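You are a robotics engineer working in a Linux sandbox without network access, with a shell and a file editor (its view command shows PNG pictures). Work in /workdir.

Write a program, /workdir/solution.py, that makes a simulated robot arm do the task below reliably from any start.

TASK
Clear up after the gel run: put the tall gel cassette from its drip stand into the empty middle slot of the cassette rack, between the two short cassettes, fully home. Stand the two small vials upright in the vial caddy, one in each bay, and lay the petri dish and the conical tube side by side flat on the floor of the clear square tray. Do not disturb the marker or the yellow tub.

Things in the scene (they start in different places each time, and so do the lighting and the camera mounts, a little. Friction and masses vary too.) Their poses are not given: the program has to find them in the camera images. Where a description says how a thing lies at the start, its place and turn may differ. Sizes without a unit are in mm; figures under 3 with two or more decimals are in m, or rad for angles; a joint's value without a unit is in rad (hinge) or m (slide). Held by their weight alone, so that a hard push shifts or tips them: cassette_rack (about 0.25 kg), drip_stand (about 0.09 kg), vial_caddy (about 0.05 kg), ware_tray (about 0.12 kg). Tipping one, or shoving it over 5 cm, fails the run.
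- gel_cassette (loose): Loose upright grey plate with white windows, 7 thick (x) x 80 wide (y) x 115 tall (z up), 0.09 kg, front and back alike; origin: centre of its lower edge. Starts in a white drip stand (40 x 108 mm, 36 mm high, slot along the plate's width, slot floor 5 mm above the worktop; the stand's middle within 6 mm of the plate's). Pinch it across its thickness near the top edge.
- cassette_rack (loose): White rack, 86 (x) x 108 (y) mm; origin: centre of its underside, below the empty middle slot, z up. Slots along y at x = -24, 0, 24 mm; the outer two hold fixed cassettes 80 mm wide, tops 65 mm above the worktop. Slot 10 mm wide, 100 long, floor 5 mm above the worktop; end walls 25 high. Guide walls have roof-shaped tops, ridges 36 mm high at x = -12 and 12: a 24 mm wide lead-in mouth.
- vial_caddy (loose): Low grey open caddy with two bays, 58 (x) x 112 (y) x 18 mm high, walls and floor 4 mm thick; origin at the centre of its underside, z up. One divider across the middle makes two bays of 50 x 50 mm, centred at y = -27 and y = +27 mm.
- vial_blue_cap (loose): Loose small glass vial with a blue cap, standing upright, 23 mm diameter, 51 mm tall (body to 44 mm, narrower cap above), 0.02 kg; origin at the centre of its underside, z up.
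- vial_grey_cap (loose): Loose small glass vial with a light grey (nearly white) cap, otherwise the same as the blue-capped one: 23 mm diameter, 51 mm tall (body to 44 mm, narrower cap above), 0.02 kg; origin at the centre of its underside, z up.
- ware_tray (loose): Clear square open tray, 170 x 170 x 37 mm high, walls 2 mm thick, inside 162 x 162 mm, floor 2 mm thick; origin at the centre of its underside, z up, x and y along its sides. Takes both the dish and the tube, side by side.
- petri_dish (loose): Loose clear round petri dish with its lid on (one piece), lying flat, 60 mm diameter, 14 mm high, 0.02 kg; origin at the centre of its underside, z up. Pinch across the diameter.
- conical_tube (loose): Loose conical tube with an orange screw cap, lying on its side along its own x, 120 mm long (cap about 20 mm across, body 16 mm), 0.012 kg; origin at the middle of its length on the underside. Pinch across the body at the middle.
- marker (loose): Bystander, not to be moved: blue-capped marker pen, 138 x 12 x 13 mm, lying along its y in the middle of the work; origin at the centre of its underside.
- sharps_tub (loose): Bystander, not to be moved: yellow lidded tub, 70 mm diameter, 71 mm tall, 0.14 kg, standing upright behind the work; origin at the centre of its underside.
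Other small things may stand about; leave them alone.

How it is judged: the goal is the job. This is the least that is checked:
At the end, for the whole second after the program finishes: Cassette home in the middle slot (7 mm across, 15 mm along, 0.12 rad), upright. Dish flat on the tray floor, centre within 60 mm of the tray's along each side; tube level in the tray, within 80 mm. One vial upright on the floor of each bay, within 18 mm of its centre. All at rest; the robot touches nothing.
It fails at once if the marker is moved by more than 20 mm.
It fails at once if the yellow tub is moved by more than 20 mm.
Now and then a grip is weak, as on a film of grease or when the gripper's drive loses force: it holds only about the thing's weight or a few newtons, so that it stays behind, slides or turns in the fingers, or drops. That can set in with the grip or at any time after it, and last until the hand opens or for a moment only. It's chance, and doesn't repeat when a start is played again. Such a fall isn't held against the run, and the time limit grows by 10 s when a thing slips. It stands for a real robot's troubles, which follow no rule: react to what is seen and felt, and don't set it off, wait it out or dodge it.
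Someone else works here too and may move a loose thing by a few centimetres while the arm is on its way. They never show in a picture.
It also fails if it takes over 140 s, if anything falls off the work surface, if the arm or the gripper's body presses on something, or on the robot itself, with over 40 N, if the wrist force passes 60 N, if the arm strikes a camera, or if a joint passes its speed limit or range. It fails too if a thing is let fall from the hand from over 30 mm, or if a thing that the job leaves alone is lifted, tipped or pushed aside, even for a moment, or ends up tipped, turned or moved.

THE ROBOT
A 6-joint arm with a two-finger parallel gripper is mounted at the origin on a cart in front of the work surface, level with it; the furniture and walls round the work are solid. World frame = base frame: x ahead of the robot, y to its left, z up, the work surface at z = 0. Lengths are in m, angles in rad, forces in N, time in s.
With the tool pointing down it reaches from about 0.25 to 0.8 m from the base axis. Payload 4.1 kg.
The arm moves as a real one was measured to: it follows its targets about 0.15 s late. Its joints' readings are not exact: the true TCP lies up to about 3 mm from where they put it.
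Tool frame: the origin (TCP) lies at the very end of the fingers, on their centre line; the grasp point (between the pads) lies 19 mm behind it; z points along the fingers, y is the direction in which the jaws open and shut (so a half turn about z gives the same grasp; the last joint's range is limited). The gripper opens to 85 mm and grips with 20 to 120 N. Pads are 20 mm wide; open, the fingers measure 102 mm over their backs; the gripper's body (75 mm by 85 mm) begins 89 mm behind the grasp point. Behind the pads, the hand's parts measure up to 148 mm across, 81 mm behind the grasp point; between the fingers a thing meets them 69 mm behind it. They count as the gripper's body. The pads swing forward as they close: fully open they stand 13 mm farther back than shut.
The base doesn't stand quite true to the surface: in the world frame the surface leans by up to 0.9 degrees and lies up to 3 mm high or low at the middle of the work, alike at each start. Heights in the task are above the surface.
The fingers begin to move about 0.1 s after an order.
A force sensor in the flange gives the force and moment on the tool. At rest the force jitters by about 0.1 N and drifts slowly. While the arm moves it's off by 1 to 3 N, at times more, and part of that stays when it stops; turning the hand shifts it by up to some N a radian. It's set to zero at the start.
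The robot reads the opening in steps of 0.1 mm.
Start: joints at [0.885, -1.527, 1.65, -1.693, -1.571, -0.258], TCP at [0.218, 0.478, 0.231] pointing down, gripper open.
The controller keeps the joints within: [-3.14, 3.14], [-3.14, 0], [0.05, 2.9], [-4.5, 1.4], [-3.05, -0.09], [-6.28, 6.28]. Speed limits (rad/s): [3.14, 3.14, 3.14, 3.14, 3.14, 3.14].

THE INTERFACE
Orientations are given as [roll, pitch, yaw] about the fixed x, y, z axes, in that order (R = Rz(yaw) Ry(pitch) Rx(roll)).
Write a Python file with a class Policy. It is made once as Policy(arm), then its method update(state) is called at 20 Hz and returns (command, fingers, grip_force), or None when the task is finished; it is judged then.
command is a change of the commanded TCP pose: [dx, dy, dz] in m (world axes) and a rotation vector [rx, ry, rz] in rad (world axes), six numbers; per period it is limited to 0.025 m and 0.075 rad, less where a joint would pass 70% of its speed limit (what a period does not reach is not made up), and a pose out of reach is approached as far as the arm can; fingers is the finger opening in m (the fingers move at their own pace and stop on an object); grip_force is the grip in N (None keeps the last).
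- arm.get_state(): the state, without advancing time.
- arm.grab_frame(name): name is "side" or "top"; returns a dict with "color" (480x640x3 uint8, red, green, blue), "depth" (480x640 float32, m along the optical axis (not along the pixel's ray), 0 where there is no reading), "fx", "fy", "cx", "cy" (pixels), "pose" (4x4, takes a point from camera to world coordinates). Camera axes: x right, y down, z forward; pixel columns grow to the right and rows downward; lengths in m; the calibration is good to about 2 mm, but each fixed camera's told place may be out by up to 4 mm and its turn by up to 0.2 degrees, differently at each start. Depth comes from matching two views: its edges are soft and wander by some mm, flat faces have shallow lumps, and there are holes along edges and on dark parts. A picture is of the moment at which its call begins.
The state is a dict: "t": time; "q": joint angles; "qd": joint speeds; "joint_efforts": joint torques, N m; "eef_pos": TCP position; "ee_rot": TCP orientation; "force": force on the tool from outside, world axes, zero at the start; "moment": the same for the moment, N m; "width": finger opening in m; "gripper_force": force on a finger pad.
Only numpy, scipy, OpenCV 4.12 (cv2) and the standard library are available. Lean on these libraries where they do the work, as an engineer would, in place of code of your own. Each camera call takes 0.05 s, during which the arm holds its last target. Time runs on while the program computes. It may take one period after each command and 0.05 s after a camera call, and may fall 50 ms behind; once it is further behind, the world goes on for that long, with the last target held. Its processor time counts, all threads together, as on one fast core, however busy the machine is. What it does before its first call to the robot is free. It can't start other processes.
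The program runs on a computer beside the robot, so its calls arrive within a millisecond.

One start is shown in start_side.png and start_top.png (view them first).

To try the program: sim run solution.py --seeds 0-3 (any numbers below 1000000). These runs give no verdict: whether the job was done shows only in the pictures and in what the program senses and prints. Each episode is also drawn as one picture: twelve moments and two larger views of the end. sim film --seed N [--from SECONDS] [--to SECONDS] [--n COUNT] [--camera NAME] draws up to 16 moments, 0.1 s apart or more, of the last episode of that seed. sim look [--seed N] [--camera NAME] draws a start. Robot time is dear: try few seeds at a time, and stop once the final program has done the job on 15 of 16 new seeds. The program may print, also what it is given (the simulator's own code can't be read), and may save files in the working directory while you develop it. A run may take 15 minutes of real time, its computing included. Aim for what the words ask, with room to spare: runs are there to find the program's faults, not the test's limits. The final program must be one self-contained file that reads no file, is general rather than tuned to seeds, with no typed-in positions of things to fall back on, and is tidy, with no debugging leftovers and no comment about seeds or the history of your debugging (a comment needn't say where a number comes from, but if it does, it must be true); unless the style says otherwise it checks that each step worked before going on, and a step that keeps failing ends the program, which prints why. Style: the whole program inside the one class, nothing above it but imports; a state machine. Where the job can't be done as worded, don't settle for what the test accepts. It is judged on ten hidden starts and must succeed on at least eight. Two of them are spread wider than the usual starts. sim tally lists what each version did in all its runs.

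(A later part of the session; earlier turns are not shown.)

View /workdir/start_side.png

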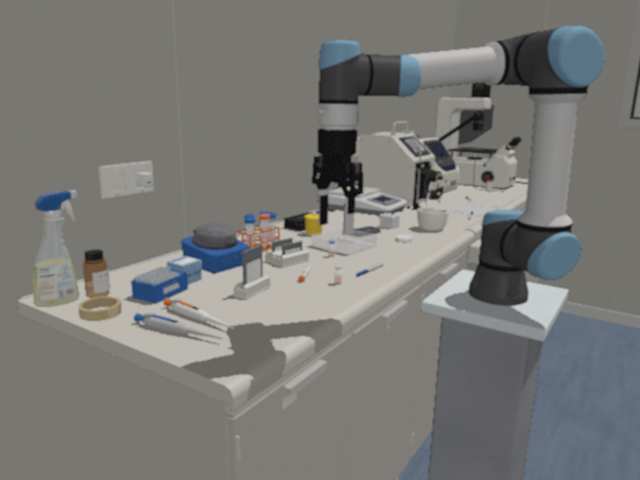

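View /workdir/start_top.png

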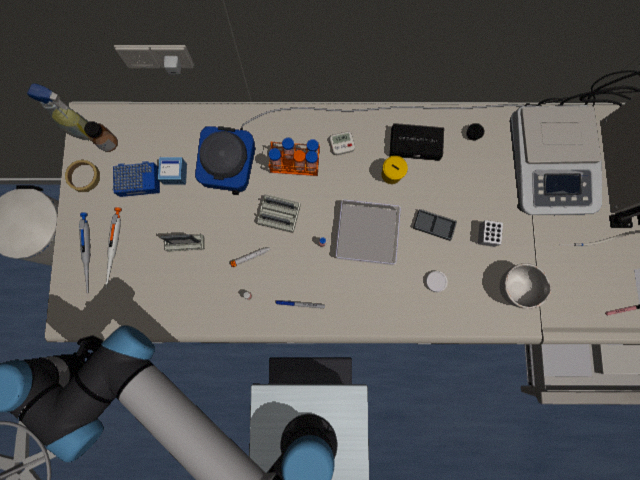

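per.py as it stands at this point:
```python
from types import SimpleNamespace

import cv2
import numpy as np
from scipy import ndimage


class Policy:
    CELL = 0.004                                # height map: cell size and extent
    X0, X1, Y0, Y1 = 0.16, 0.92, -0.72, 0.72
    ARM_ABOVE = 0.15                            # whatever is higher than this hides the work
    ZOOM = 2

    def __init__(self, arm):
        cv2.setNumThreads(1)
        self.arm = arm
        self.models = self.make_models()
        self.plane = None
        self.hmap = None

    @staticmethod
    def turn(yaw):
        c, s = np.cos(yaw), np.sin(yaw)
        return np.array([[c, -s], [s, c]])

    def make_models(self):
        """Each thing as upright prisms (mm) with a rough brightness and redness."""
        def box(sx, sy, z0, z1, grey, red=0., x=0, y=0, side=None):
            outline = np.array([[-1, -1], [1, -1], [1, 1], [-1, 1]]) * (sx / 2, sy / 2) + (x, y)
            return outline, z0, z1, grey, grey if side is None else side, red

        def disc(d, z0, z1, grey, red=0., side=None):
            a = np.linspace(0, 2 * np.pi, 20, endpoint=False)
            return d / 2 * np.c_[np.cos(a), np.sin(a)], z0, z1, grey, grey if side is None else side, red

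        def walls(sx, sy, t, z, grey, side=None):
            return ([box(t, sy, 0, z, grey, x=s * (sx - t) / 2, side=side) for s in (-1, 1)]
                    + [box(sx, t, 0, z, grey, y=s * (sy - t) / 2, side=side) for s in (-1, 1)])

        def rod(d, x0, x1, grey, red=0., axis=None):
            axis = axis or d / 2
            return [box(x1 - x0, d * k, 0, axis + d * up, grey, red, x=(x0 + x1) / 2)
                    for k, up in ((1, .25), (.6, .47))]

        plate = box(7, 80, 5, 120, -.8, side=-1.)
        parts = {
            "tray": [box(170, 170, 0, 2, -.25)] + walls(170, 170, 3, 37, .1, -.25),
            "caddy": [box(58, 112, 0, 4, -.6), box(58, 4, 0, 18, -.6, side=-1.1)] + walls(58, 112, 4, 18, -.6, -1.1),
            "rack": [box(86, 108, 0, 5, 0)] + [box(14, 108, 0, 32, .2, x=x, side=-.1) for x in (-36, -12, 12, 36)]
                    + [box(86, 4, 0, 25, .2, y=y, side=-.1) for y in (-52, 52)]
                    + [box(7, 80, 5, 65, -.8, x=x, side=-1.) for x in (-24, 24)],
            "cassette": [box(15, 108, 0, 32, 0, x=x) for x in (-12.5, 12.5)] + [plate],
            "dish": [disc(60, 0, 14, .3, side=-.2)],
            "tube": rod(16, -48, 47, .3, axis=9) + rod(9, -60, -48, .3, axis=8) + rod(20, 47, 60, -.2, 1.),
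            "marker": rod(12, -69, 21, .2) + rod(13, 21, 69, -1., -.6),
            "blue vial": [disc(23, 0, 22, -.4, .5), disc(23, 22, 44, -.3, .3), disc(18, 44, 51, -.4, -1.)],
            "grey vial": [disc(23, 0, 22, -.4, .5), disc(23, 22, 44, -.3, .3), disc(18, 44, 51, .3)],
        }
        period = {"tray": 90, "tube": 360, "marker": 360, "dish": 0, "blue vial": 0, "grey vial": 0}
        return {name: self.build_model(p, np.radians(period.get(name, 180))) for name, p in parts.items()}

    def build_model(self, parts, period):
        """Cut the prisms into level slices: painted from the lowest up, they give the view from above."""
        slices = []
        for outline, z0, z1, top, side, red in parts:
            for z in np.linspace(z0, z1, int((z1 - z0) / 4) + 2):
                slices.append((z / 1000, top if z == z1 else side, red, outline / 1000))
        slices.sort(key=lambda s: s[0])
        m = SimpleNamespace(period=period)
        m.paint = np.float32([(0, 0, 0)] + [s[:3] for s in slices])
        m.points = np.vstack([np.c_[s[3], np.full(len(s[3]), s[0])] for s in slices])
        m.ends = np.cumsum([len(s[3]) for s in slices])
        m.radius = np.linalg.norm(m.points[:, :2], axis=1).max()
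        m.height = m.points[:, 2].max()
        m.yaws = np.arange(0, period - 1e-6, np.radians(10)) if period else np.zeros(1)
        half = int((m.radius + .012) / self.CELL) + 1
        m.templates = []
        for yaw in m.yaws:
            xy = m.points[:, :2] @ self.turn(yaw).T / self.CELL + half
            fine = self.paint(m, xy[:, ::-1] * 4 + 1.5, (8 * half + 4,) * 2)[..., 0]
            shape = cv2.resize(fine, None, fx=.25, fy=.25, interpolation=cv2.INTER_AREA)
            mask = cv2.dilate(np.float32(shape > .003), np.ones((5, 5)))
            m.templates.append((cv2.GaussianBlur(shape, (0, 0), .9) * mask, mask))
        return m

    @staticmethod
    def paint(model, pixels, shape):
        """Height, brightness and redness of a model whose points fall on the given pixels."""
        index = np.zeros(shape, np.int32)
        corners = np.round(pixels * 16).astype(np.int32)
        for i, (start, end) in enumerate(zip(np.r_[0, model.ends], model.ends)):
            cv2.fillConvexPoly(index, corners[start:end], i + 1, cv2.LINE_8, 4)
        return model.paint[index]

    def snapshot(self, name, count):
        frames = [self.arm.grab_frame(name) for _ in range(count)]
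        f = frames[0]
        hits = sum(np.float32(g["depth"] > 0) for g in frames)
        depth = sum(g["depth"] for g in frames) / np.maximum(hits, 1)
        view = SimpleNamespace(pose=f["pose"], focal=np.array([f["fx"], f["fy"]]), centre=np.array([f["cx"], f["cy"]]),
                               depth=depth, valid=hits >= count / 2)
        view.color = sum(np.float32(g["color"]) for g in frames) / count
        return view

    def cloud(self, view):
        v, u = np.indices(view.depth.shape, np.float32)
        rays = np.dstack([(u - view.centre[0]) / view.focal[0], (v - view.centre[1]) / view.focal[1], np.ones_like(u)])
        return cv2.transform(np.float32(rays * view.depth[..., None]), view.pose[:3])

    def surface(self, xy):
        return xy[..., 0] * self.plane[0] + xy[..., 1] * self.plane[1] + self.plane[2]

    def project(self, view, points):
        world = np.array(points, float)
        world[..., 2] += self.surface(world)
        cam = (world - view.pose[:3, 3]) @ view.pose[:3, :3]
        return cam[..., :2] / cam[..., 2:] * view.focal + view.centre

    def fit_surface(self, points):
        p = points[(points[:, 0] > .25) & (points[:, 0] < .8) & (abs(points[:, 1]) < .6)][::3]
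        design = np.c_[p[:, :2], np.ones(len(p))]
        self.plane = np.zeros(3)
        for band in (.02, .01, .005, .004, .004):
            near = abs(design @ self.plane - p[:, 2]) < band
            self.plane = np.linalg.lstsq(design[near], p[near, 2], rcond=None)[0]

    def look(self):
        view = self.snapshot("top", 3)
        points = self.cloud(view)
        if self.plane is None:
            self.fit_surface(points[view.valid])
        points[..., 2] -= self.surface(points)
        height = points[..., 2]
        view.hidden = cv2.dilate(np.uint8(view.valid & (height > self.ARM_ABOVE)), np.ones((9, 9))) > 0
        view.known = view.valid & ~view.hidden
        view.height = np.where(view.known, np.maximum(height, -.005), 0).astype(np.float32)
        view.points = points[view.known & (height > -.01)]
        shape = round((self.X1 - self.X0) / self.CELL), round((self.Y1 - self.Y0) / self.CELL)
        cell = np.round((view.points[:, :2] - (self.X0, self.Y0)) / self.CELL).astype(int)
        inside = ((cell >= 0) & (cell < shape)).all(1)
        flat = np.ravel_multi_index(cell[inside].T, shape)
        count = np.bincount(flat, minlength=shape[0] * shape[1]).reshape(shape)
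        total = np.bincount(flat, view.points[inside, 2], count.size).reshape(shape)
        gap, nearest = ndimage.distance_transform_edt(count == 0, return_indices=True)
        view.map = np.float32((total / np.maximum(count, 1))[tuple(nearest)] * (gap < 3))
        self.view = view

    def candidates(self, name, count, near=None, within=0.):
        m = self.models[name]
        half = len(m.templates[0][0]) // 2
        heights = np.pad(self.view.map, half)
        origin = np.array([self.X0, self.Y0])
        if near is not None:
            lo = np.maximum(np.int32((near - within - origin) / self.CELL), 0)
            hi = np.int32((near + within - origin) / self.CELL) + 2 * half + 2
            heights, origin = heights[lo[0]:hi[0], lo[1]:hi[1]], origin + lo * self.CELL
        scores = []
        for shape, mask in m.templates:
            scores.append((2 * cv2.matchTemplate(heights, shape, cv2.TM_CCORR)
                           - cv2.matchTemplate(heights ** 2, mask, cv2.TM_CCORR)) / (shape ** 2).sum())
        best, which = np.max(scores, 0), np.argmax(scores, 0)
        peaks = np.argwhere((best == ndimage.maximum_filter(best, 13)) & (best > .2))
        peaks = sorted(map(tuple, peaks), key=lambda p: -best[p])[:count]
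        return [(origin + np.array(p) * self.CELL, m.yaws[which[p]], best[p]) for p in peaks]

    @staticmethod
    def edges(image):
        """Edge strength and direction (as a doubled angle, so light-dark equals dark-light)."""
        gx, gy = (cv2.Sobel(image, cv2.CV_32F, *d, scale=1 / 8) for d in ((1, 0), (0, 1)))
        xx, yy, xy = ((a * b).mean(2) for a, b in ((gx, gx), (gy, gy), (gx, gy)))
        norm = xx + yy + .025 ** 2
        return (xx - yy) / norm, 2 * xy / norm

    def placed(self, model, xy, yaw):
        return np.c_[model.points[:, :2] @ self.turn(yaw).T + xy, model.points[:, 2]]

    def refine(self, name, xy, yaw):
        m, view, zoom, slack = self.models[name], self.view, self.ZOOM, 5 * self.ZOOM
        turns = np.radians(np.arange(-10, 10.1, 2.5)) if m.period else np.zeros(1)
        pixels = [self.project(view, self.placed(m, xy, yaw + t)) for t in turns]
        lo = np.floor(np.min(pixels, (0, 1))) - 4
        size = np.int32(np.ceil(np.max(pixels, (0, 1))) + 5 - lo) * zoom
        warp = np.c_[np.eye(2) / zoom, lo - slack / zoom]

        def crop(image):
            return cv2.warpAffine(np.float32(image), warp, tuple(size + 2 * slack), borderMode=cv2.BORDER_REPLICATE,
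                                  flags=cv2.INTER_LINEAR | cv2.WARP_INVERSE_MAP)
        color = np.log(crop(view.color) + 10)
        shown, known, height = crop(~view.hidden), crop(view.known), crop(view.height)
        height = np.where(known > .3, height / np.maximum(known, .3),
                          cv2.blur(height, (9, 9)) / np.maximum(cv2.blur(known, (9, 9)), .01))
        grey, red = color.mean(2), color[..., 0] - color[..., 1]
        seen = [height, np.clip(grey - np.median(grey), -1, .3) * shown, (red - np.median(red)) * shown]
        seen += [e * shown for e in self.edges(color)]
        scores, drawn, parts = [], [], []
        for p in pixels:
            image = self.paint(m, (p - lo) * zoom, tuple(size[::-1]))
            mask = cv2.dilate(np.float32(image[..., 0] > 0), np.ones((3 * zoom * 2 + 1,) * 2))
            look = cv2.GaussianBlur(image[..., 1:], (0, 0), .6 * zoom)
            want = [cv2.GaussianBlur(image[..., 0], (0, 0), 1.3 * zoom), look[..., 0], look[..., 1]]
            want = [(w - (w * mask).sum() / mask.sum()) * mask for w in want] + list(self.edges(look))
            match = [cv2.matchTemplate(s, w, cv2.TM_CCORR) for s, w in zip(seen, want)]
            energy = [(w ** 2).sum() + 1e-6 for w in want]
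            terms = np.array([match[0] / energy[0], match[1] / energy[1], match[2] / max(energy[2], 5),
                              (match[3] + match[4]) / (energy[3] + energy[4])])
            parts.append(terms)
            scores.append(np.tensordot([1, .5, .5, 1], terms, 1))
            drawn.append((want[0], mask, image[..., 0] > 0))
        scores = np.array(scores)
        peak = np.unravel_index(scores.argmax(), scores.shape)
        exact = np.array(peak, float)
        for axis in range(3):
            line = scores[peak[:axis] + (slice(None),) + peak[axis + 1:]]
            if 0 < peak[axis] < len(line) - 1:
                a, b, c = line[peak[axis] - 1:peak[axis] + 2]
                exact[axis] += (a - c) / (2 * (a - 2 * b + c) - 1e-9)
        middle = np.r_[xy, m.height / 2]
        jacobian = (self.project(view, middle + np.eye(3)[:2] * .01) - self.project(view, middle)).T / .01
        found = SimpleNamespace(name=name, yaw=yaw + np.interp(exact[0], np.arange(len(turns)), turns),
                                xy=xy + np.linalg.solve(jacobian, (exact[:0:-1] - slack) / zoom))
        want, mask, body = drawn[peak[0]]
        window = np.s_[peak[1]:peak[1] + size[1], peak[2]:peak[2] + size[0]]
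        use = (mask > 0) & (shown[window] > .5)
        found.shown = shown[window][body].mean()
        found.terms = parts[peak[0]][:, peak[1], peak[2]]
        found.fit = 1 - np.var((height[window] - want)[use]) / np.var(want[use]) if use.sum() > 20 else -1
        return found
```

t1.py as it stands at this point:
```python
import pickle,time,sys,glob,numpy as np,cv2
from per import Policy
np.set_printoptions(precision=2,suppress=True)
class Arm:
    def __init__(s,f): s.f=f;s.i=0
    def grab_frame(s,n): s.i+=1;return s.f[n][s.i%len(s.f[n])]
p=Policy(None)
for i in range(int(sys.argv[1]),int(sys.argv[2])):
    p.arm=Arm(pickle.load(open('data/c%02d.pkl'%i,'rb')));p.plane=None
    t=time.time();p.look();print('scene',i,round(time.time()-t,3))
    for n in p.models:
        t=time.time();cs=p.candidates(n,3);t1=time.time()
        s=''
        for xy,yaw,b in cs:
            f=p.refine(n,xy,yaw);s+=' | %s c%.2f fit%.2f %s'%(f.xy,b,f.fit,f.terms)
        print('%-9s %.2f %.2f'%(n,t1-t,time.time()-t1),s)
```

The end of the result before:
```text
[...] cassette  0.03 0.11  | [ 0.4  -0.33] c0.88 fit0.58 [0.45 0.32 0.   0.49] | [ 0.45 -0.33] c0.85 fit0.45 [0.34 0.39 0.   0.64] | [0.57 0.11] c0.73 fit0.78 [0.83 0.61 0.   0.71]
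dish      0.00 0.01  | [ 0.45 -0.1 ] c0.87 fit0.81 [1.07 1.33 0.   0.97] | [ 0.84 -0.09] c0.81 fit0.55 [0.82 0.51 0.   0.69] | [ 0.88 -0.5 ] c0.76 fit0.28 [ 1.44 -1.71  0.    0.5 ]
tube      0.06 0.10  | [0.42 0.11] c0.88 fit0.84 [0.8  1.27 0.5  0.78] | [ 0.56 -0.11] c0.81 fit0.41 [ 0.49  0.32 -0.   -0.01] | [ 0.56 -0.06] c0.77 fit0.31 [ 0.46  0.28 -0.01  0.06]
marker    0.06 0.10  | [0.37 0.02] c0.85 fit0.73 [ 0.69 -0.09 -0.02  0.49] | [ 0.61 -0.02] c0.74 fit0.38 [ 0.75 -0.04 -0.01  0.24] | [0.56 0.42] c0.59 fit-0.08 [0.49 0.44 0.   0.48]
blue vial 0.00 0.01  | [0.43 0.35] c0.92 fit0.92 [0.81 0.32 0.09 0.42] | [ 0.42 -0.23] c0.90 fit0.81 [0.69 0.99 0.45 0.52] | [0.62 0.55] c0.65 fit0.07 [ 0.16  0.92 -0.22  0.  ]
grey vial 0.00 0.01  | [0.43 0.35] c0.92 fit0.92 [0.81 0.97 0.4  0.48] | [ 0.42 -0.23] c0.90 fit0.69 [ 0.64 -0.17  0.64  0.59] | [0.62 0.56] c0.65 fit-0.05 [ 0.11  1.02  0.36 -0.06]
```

```bash
cd /workdir; python3 - <<'E'
s=open('per.py').read()
s=s.replace('''        m.yaws = np.arange(0, period - 1e-6, np.radians(10)) if period else np.zeros(1)
''','''        m.yaws = np.linspace(0, period, int(period * m.radius / .011) + 1, endpoint=False)
''')
s=s.replace('''            fine = self.paint(m, xy[:, ::-1] * 4 + 1.5, (8 * half + 4,) * 2)[..., 0]
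            shape = cv2.resize(fine, None, fx=.25, fy=.25, interpolation=cv2.INTER_AREA)
            mask = cv2.dilate(np.float32(shape > .003), np.ones((5, 5)))
            m.templates.append((cv2.GaussianBlur(shape, (0, 0), .9) * mask, mask))
''','''            fine = self.paint(m, xy[:, ::-1] * 4 + 1.5, (8 * half + 4,) * 2)
            image = cv2.resize(fine, None, fx=.25, fy=.25, interpolation=cv2.INTER_AREA)
            mask = cv2.dilate(np.float32(image[..., 0] > .003), np.ones((5, 5)))
            image = cv2.GaussianBlur(image, (0, 0), 1.) * mask[..., None]
            m.templates.append((image[..., 0].copy(), mask, image[..., 2].copy()))
''')
s=s.replace('''        view.points = points[view.known & (height > -.01)]
''','''        usable = view.known & (height > -.01)
        view.points = points[usable]
        red = np.log((view.color[usable, 0] + 10) / (view.color[usable, 1] + 10))
''')
s=s.replace('''        total = np.bincount(flat, view.points[inside, 2], count.size).reshape(shape)
''','')
s=s.replace('''        view.map = np.float32((total / np.maximum(count, 1))[tuple(nearest)] * (gap < 3))
''','''        view.map, view.red = (
            np.float32((np.bincount(flat, values[inside], count.size).reshape(shape)
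                        / np.maximum(count, 1))[tuple(nearest)] * (gap < 3))
            for values in (view.points[:, 2], red - np.median(red[inside])))
''')
a=s.index('    def candidates');b=s.index('    @staticmethod\n    def edges')
s=s[:a]+'''    def candidates(self, name, count, near=(.5, 0), within=(.32, .62), apart=()):
        m = self.models[name]
        half = len(m.templates[0][0]) // 2
        origin = np.array([self.X0, self.Y0])
        lo = np.maximum(np.int32((np.subtract(near, within) - origin) / self.CELL), 0)
        hi = np.int32((np.add(near, within) - origin) / self.CELL) + 2 * half + 2
        heights = self.view.map.copy()
        for other in apart:
            corners = (self.placed(self.models[other.name], other.xy, other.yaw)[:, :2] - origin) / self.CELL
            hull = cv2.convexHull(np.int32(np.round(corners[:, ::-1])))
            cv2.polylines(heights, [hull], True, 0, 3)
            if other.name != "tray":
                cv2.fillConvexPoly(heights, hull, 0)
        heights, red = (np.pad(image, half)[lo[0]:hi[0], lo[1]:hi[1]] for image in (heights, self.view.red))
        scores = []
        for shape, mask, tint in m.templates:
            score = (2 * cv2.matchTemplate(heights, shape, cv2.TM_CCORR)
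                     - cv2.matchTemplate(heights ** 2, mask, cv2.TM_CCORR)) / (shape ** 2).sum()
            if tint.any() and m.period:
                score += np.clip(cv2.matchTemplate(red, tint, cv2.TM_CCORR) / (tint ** 2).sum(), -.4, .4)
            scores.append(score)
        best, which = np.max(scores, 0), np.argmax(scores, 0)
        peaks = np.argwhere((best == ndimage.maximum_filter(best, 13)) & (best > .3))
        spots = [(origin + (lo + p) * self.CELL, m.yaws[which[tuple(p)]], best[tuple(p)]) for p in peaks]
        return sorted((s for s in spots if np.linalg.norm(s[0]) < .82), key=lambda s: -s[2])[:count]

'''+s[b:]
open('per.py','w').write(s)
E
cat > t1.py <<'E'
import pickle,time,sys,glob,numpy as np,cv2
from per import Policy
np.set_printoptions(precision=2,suppress=True)
class Arm:
    def __init__(s,f): s.f=f;s.i=0
    def grab_frame(s,n): s.i+=1;return s.f[n][s.i%len(s.f[n])]
p=Policy(None)
st={};tiles={}
for i in range(40):
    p.arm=Arm(pickle.load(open('data/c%02d.pkl'%i,'rb')));p.plane=None
    p.look();ap=[]
    for n in ['rack','cassette','tray','tube','marker','dish','blue vial','grey vial','caddy']:
        cs=p.candidates(n,3,apart=ap);fs=[]
        for k,(xy,yaw,b) in enumerate(cs):
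            f=p.refine(n,xy,yaw);f.q=f.fit+f.terms[3]+.5*min(f.terms[2],1);f.k=k;f.b=b;fs.append(f)
        fs.sort(key=lambda f:-f.q);f=fs[0];ap.append(f)
        st.setdefault(n,[]).append([f.k,f.b,f.fit,*f.terms,f.q,fs[1].q if len(fs)>1 else 0,fs[1].fit if len(fs)>1 else 0,*f.xy])
        m=p.models[n];P=p.placed(m,f.xy,f.yaw);px=p.project(p.view,P);c=np.round(px.mean(0)).astype(int);R=int(m.radius/.0027)+6
        R=max(R,14);z=180/(2*R)
        t=cv2.resize(cv2.getRectSubPix(p.view.color.astype('u1'),(2*R,2*R),tuple(c-.5)),(180,180),interpolation=cv2.INTER_CUBIC)[...,::-1].copy()
        for a,b in zip(np.r_[0,m.ends],m.ends):
            if P[a,2]>m.height-1e-4: cv2.polylines(t,[np.int32(((px[a:b]-c+R+.5)*z-.5)*16)],True,(0,255,0),1,cv2.LINE_AA,4)
        tiles.setdefault(n,[]).append(t)
print('k coarse fit h grey red edge q q2 fit2 x y')
for n,v in st.items():
    v=np.array(v);print(n);print('  min',v.min(0));print('  med',np.median(v,0));print('  max',v.max(0),'gap',(v[:,7]-v[:,8]).min())
def sheet(ns,fn):
    T=sum([tiles[n] for n in ns],[]);cv2.imwrite(fn,np.vstack([np.hstack(T[i:i+10]) for i in range(0,len(T),10)]))
sheet(['rack','cassette'],'a.png');sheet(['grey vial','dish'],'b.png');sheet(['tube','caddy'],'c.png')
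E
python3 t1.py
```

View /workdir/a.png

View /workdir/b.png

View /workdir/c.png

```text
Traceback (most recent call last):
  File "/workdir/t1.py", line 16, in <module>
    fs.sort(key=lambda f:-f.q);f=fs[0];ap.append(f)
                                 ~~^^^
IndexError: list index out of range
```

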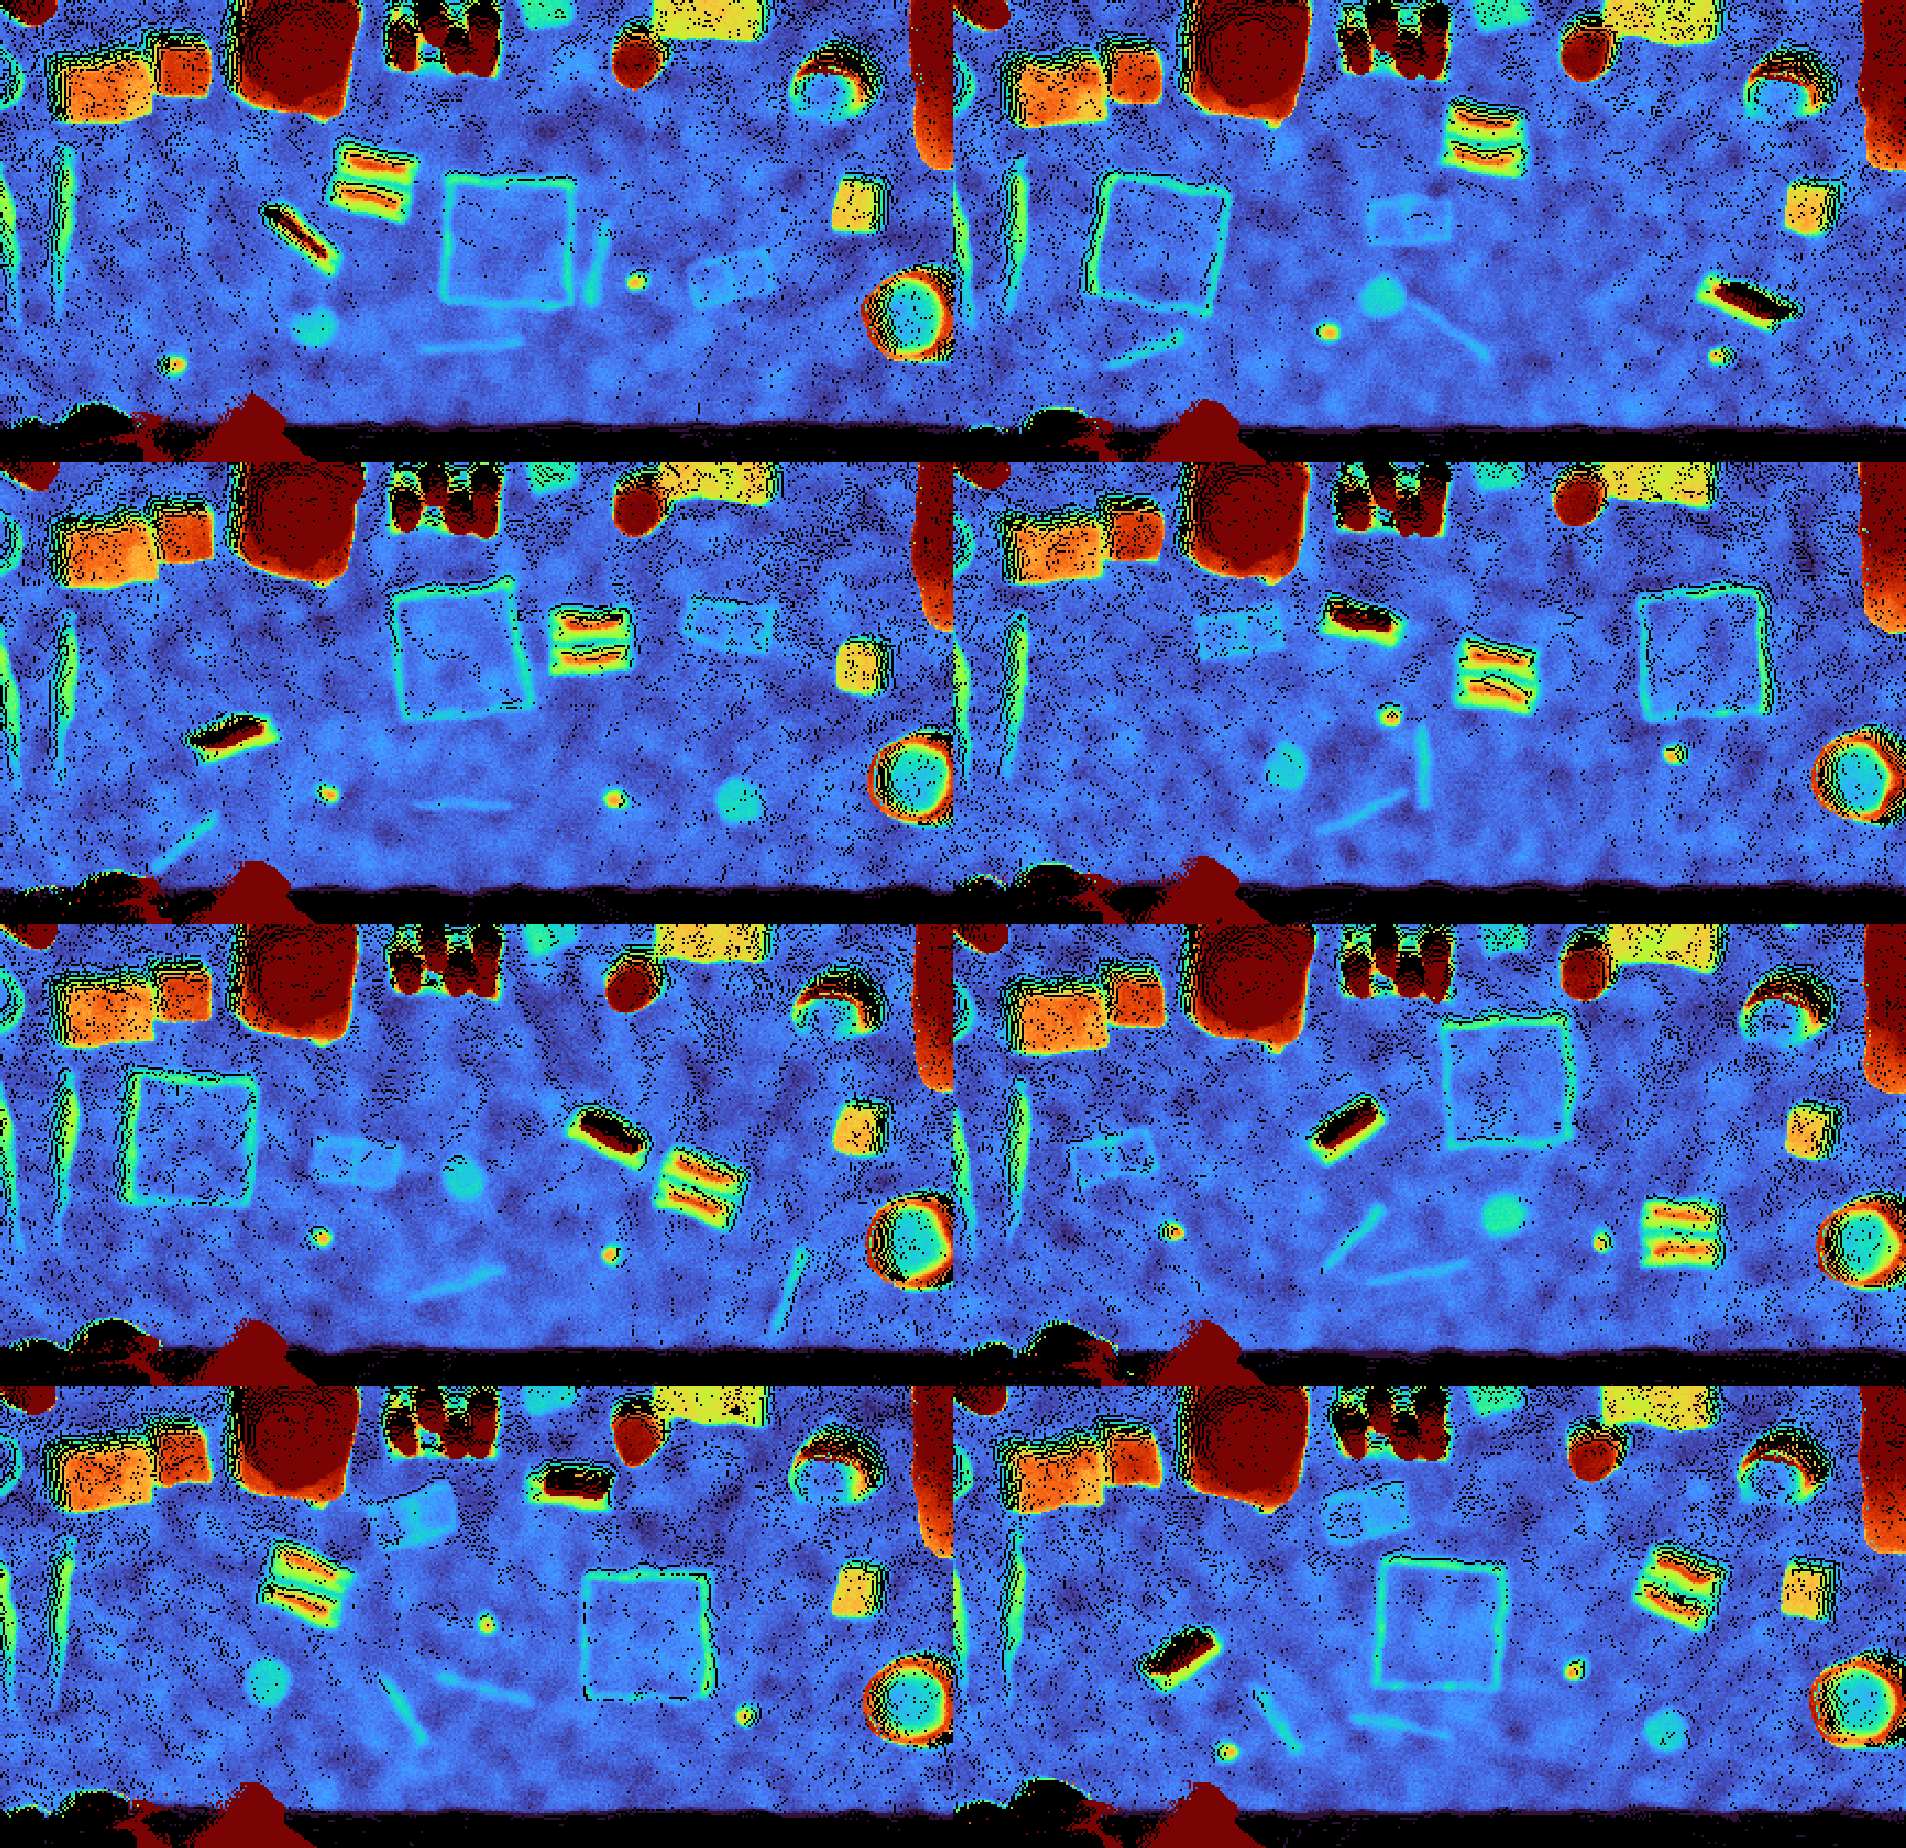

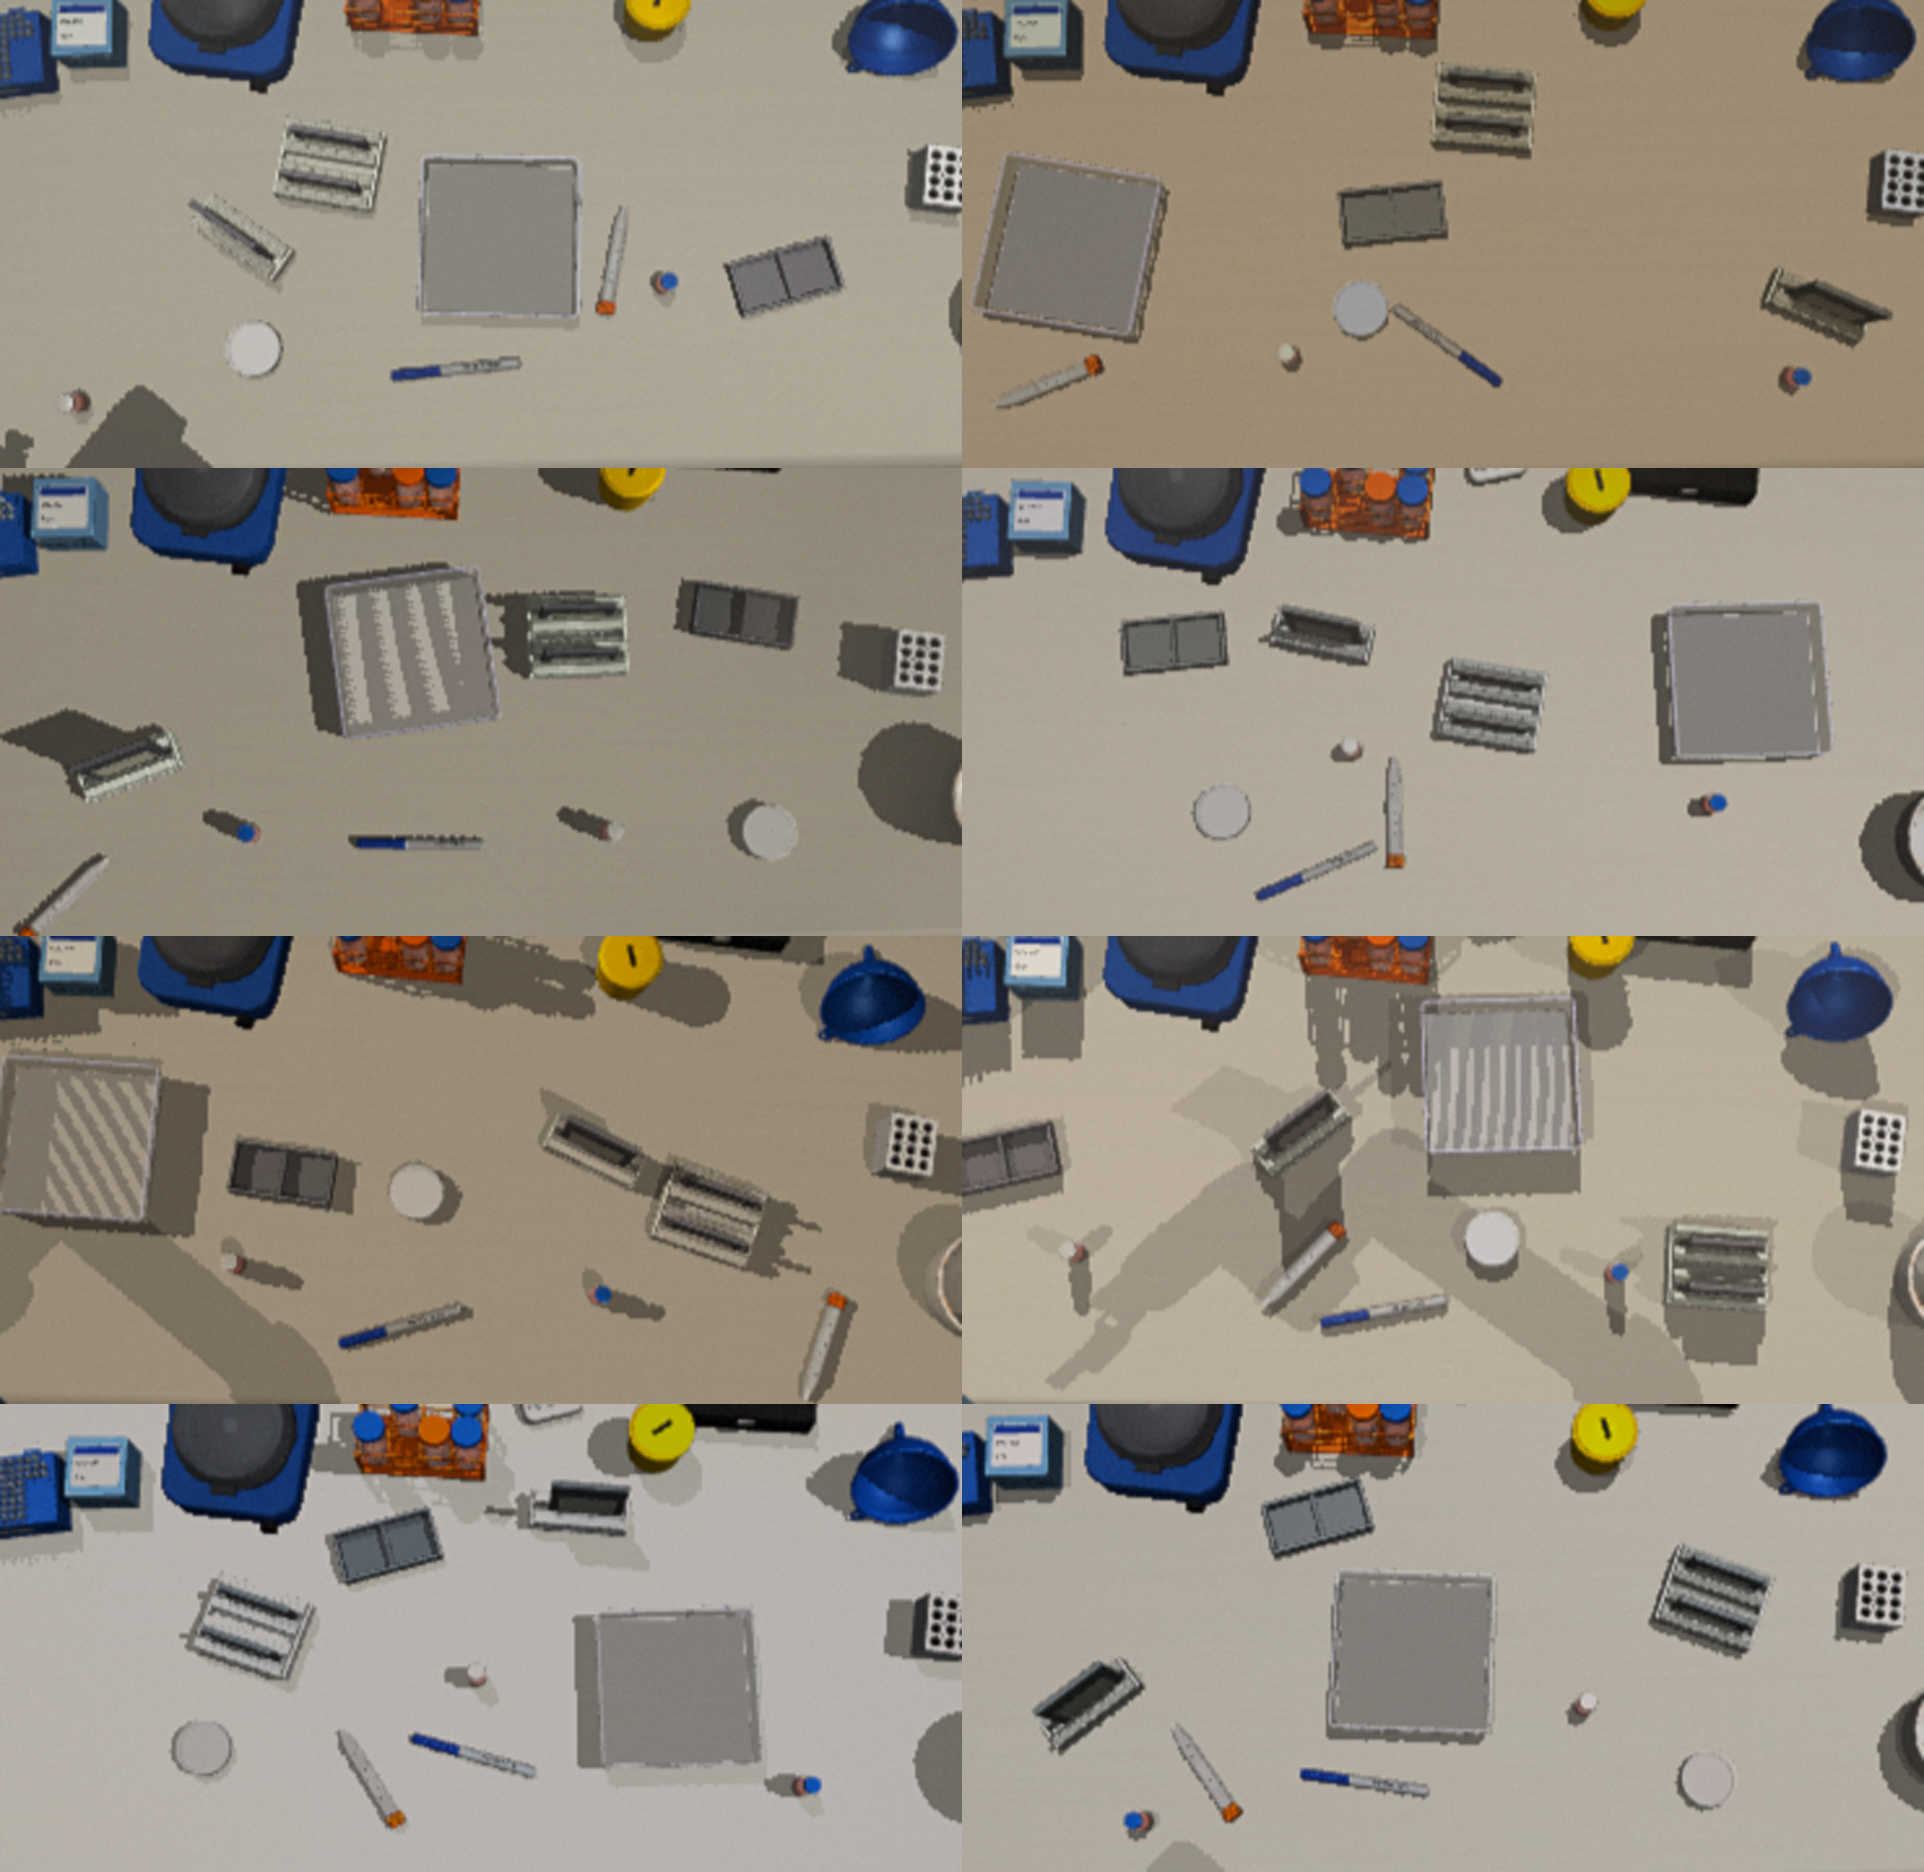

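```text
The path /workdir/c.png does not exist. Please provide a valid path.
```

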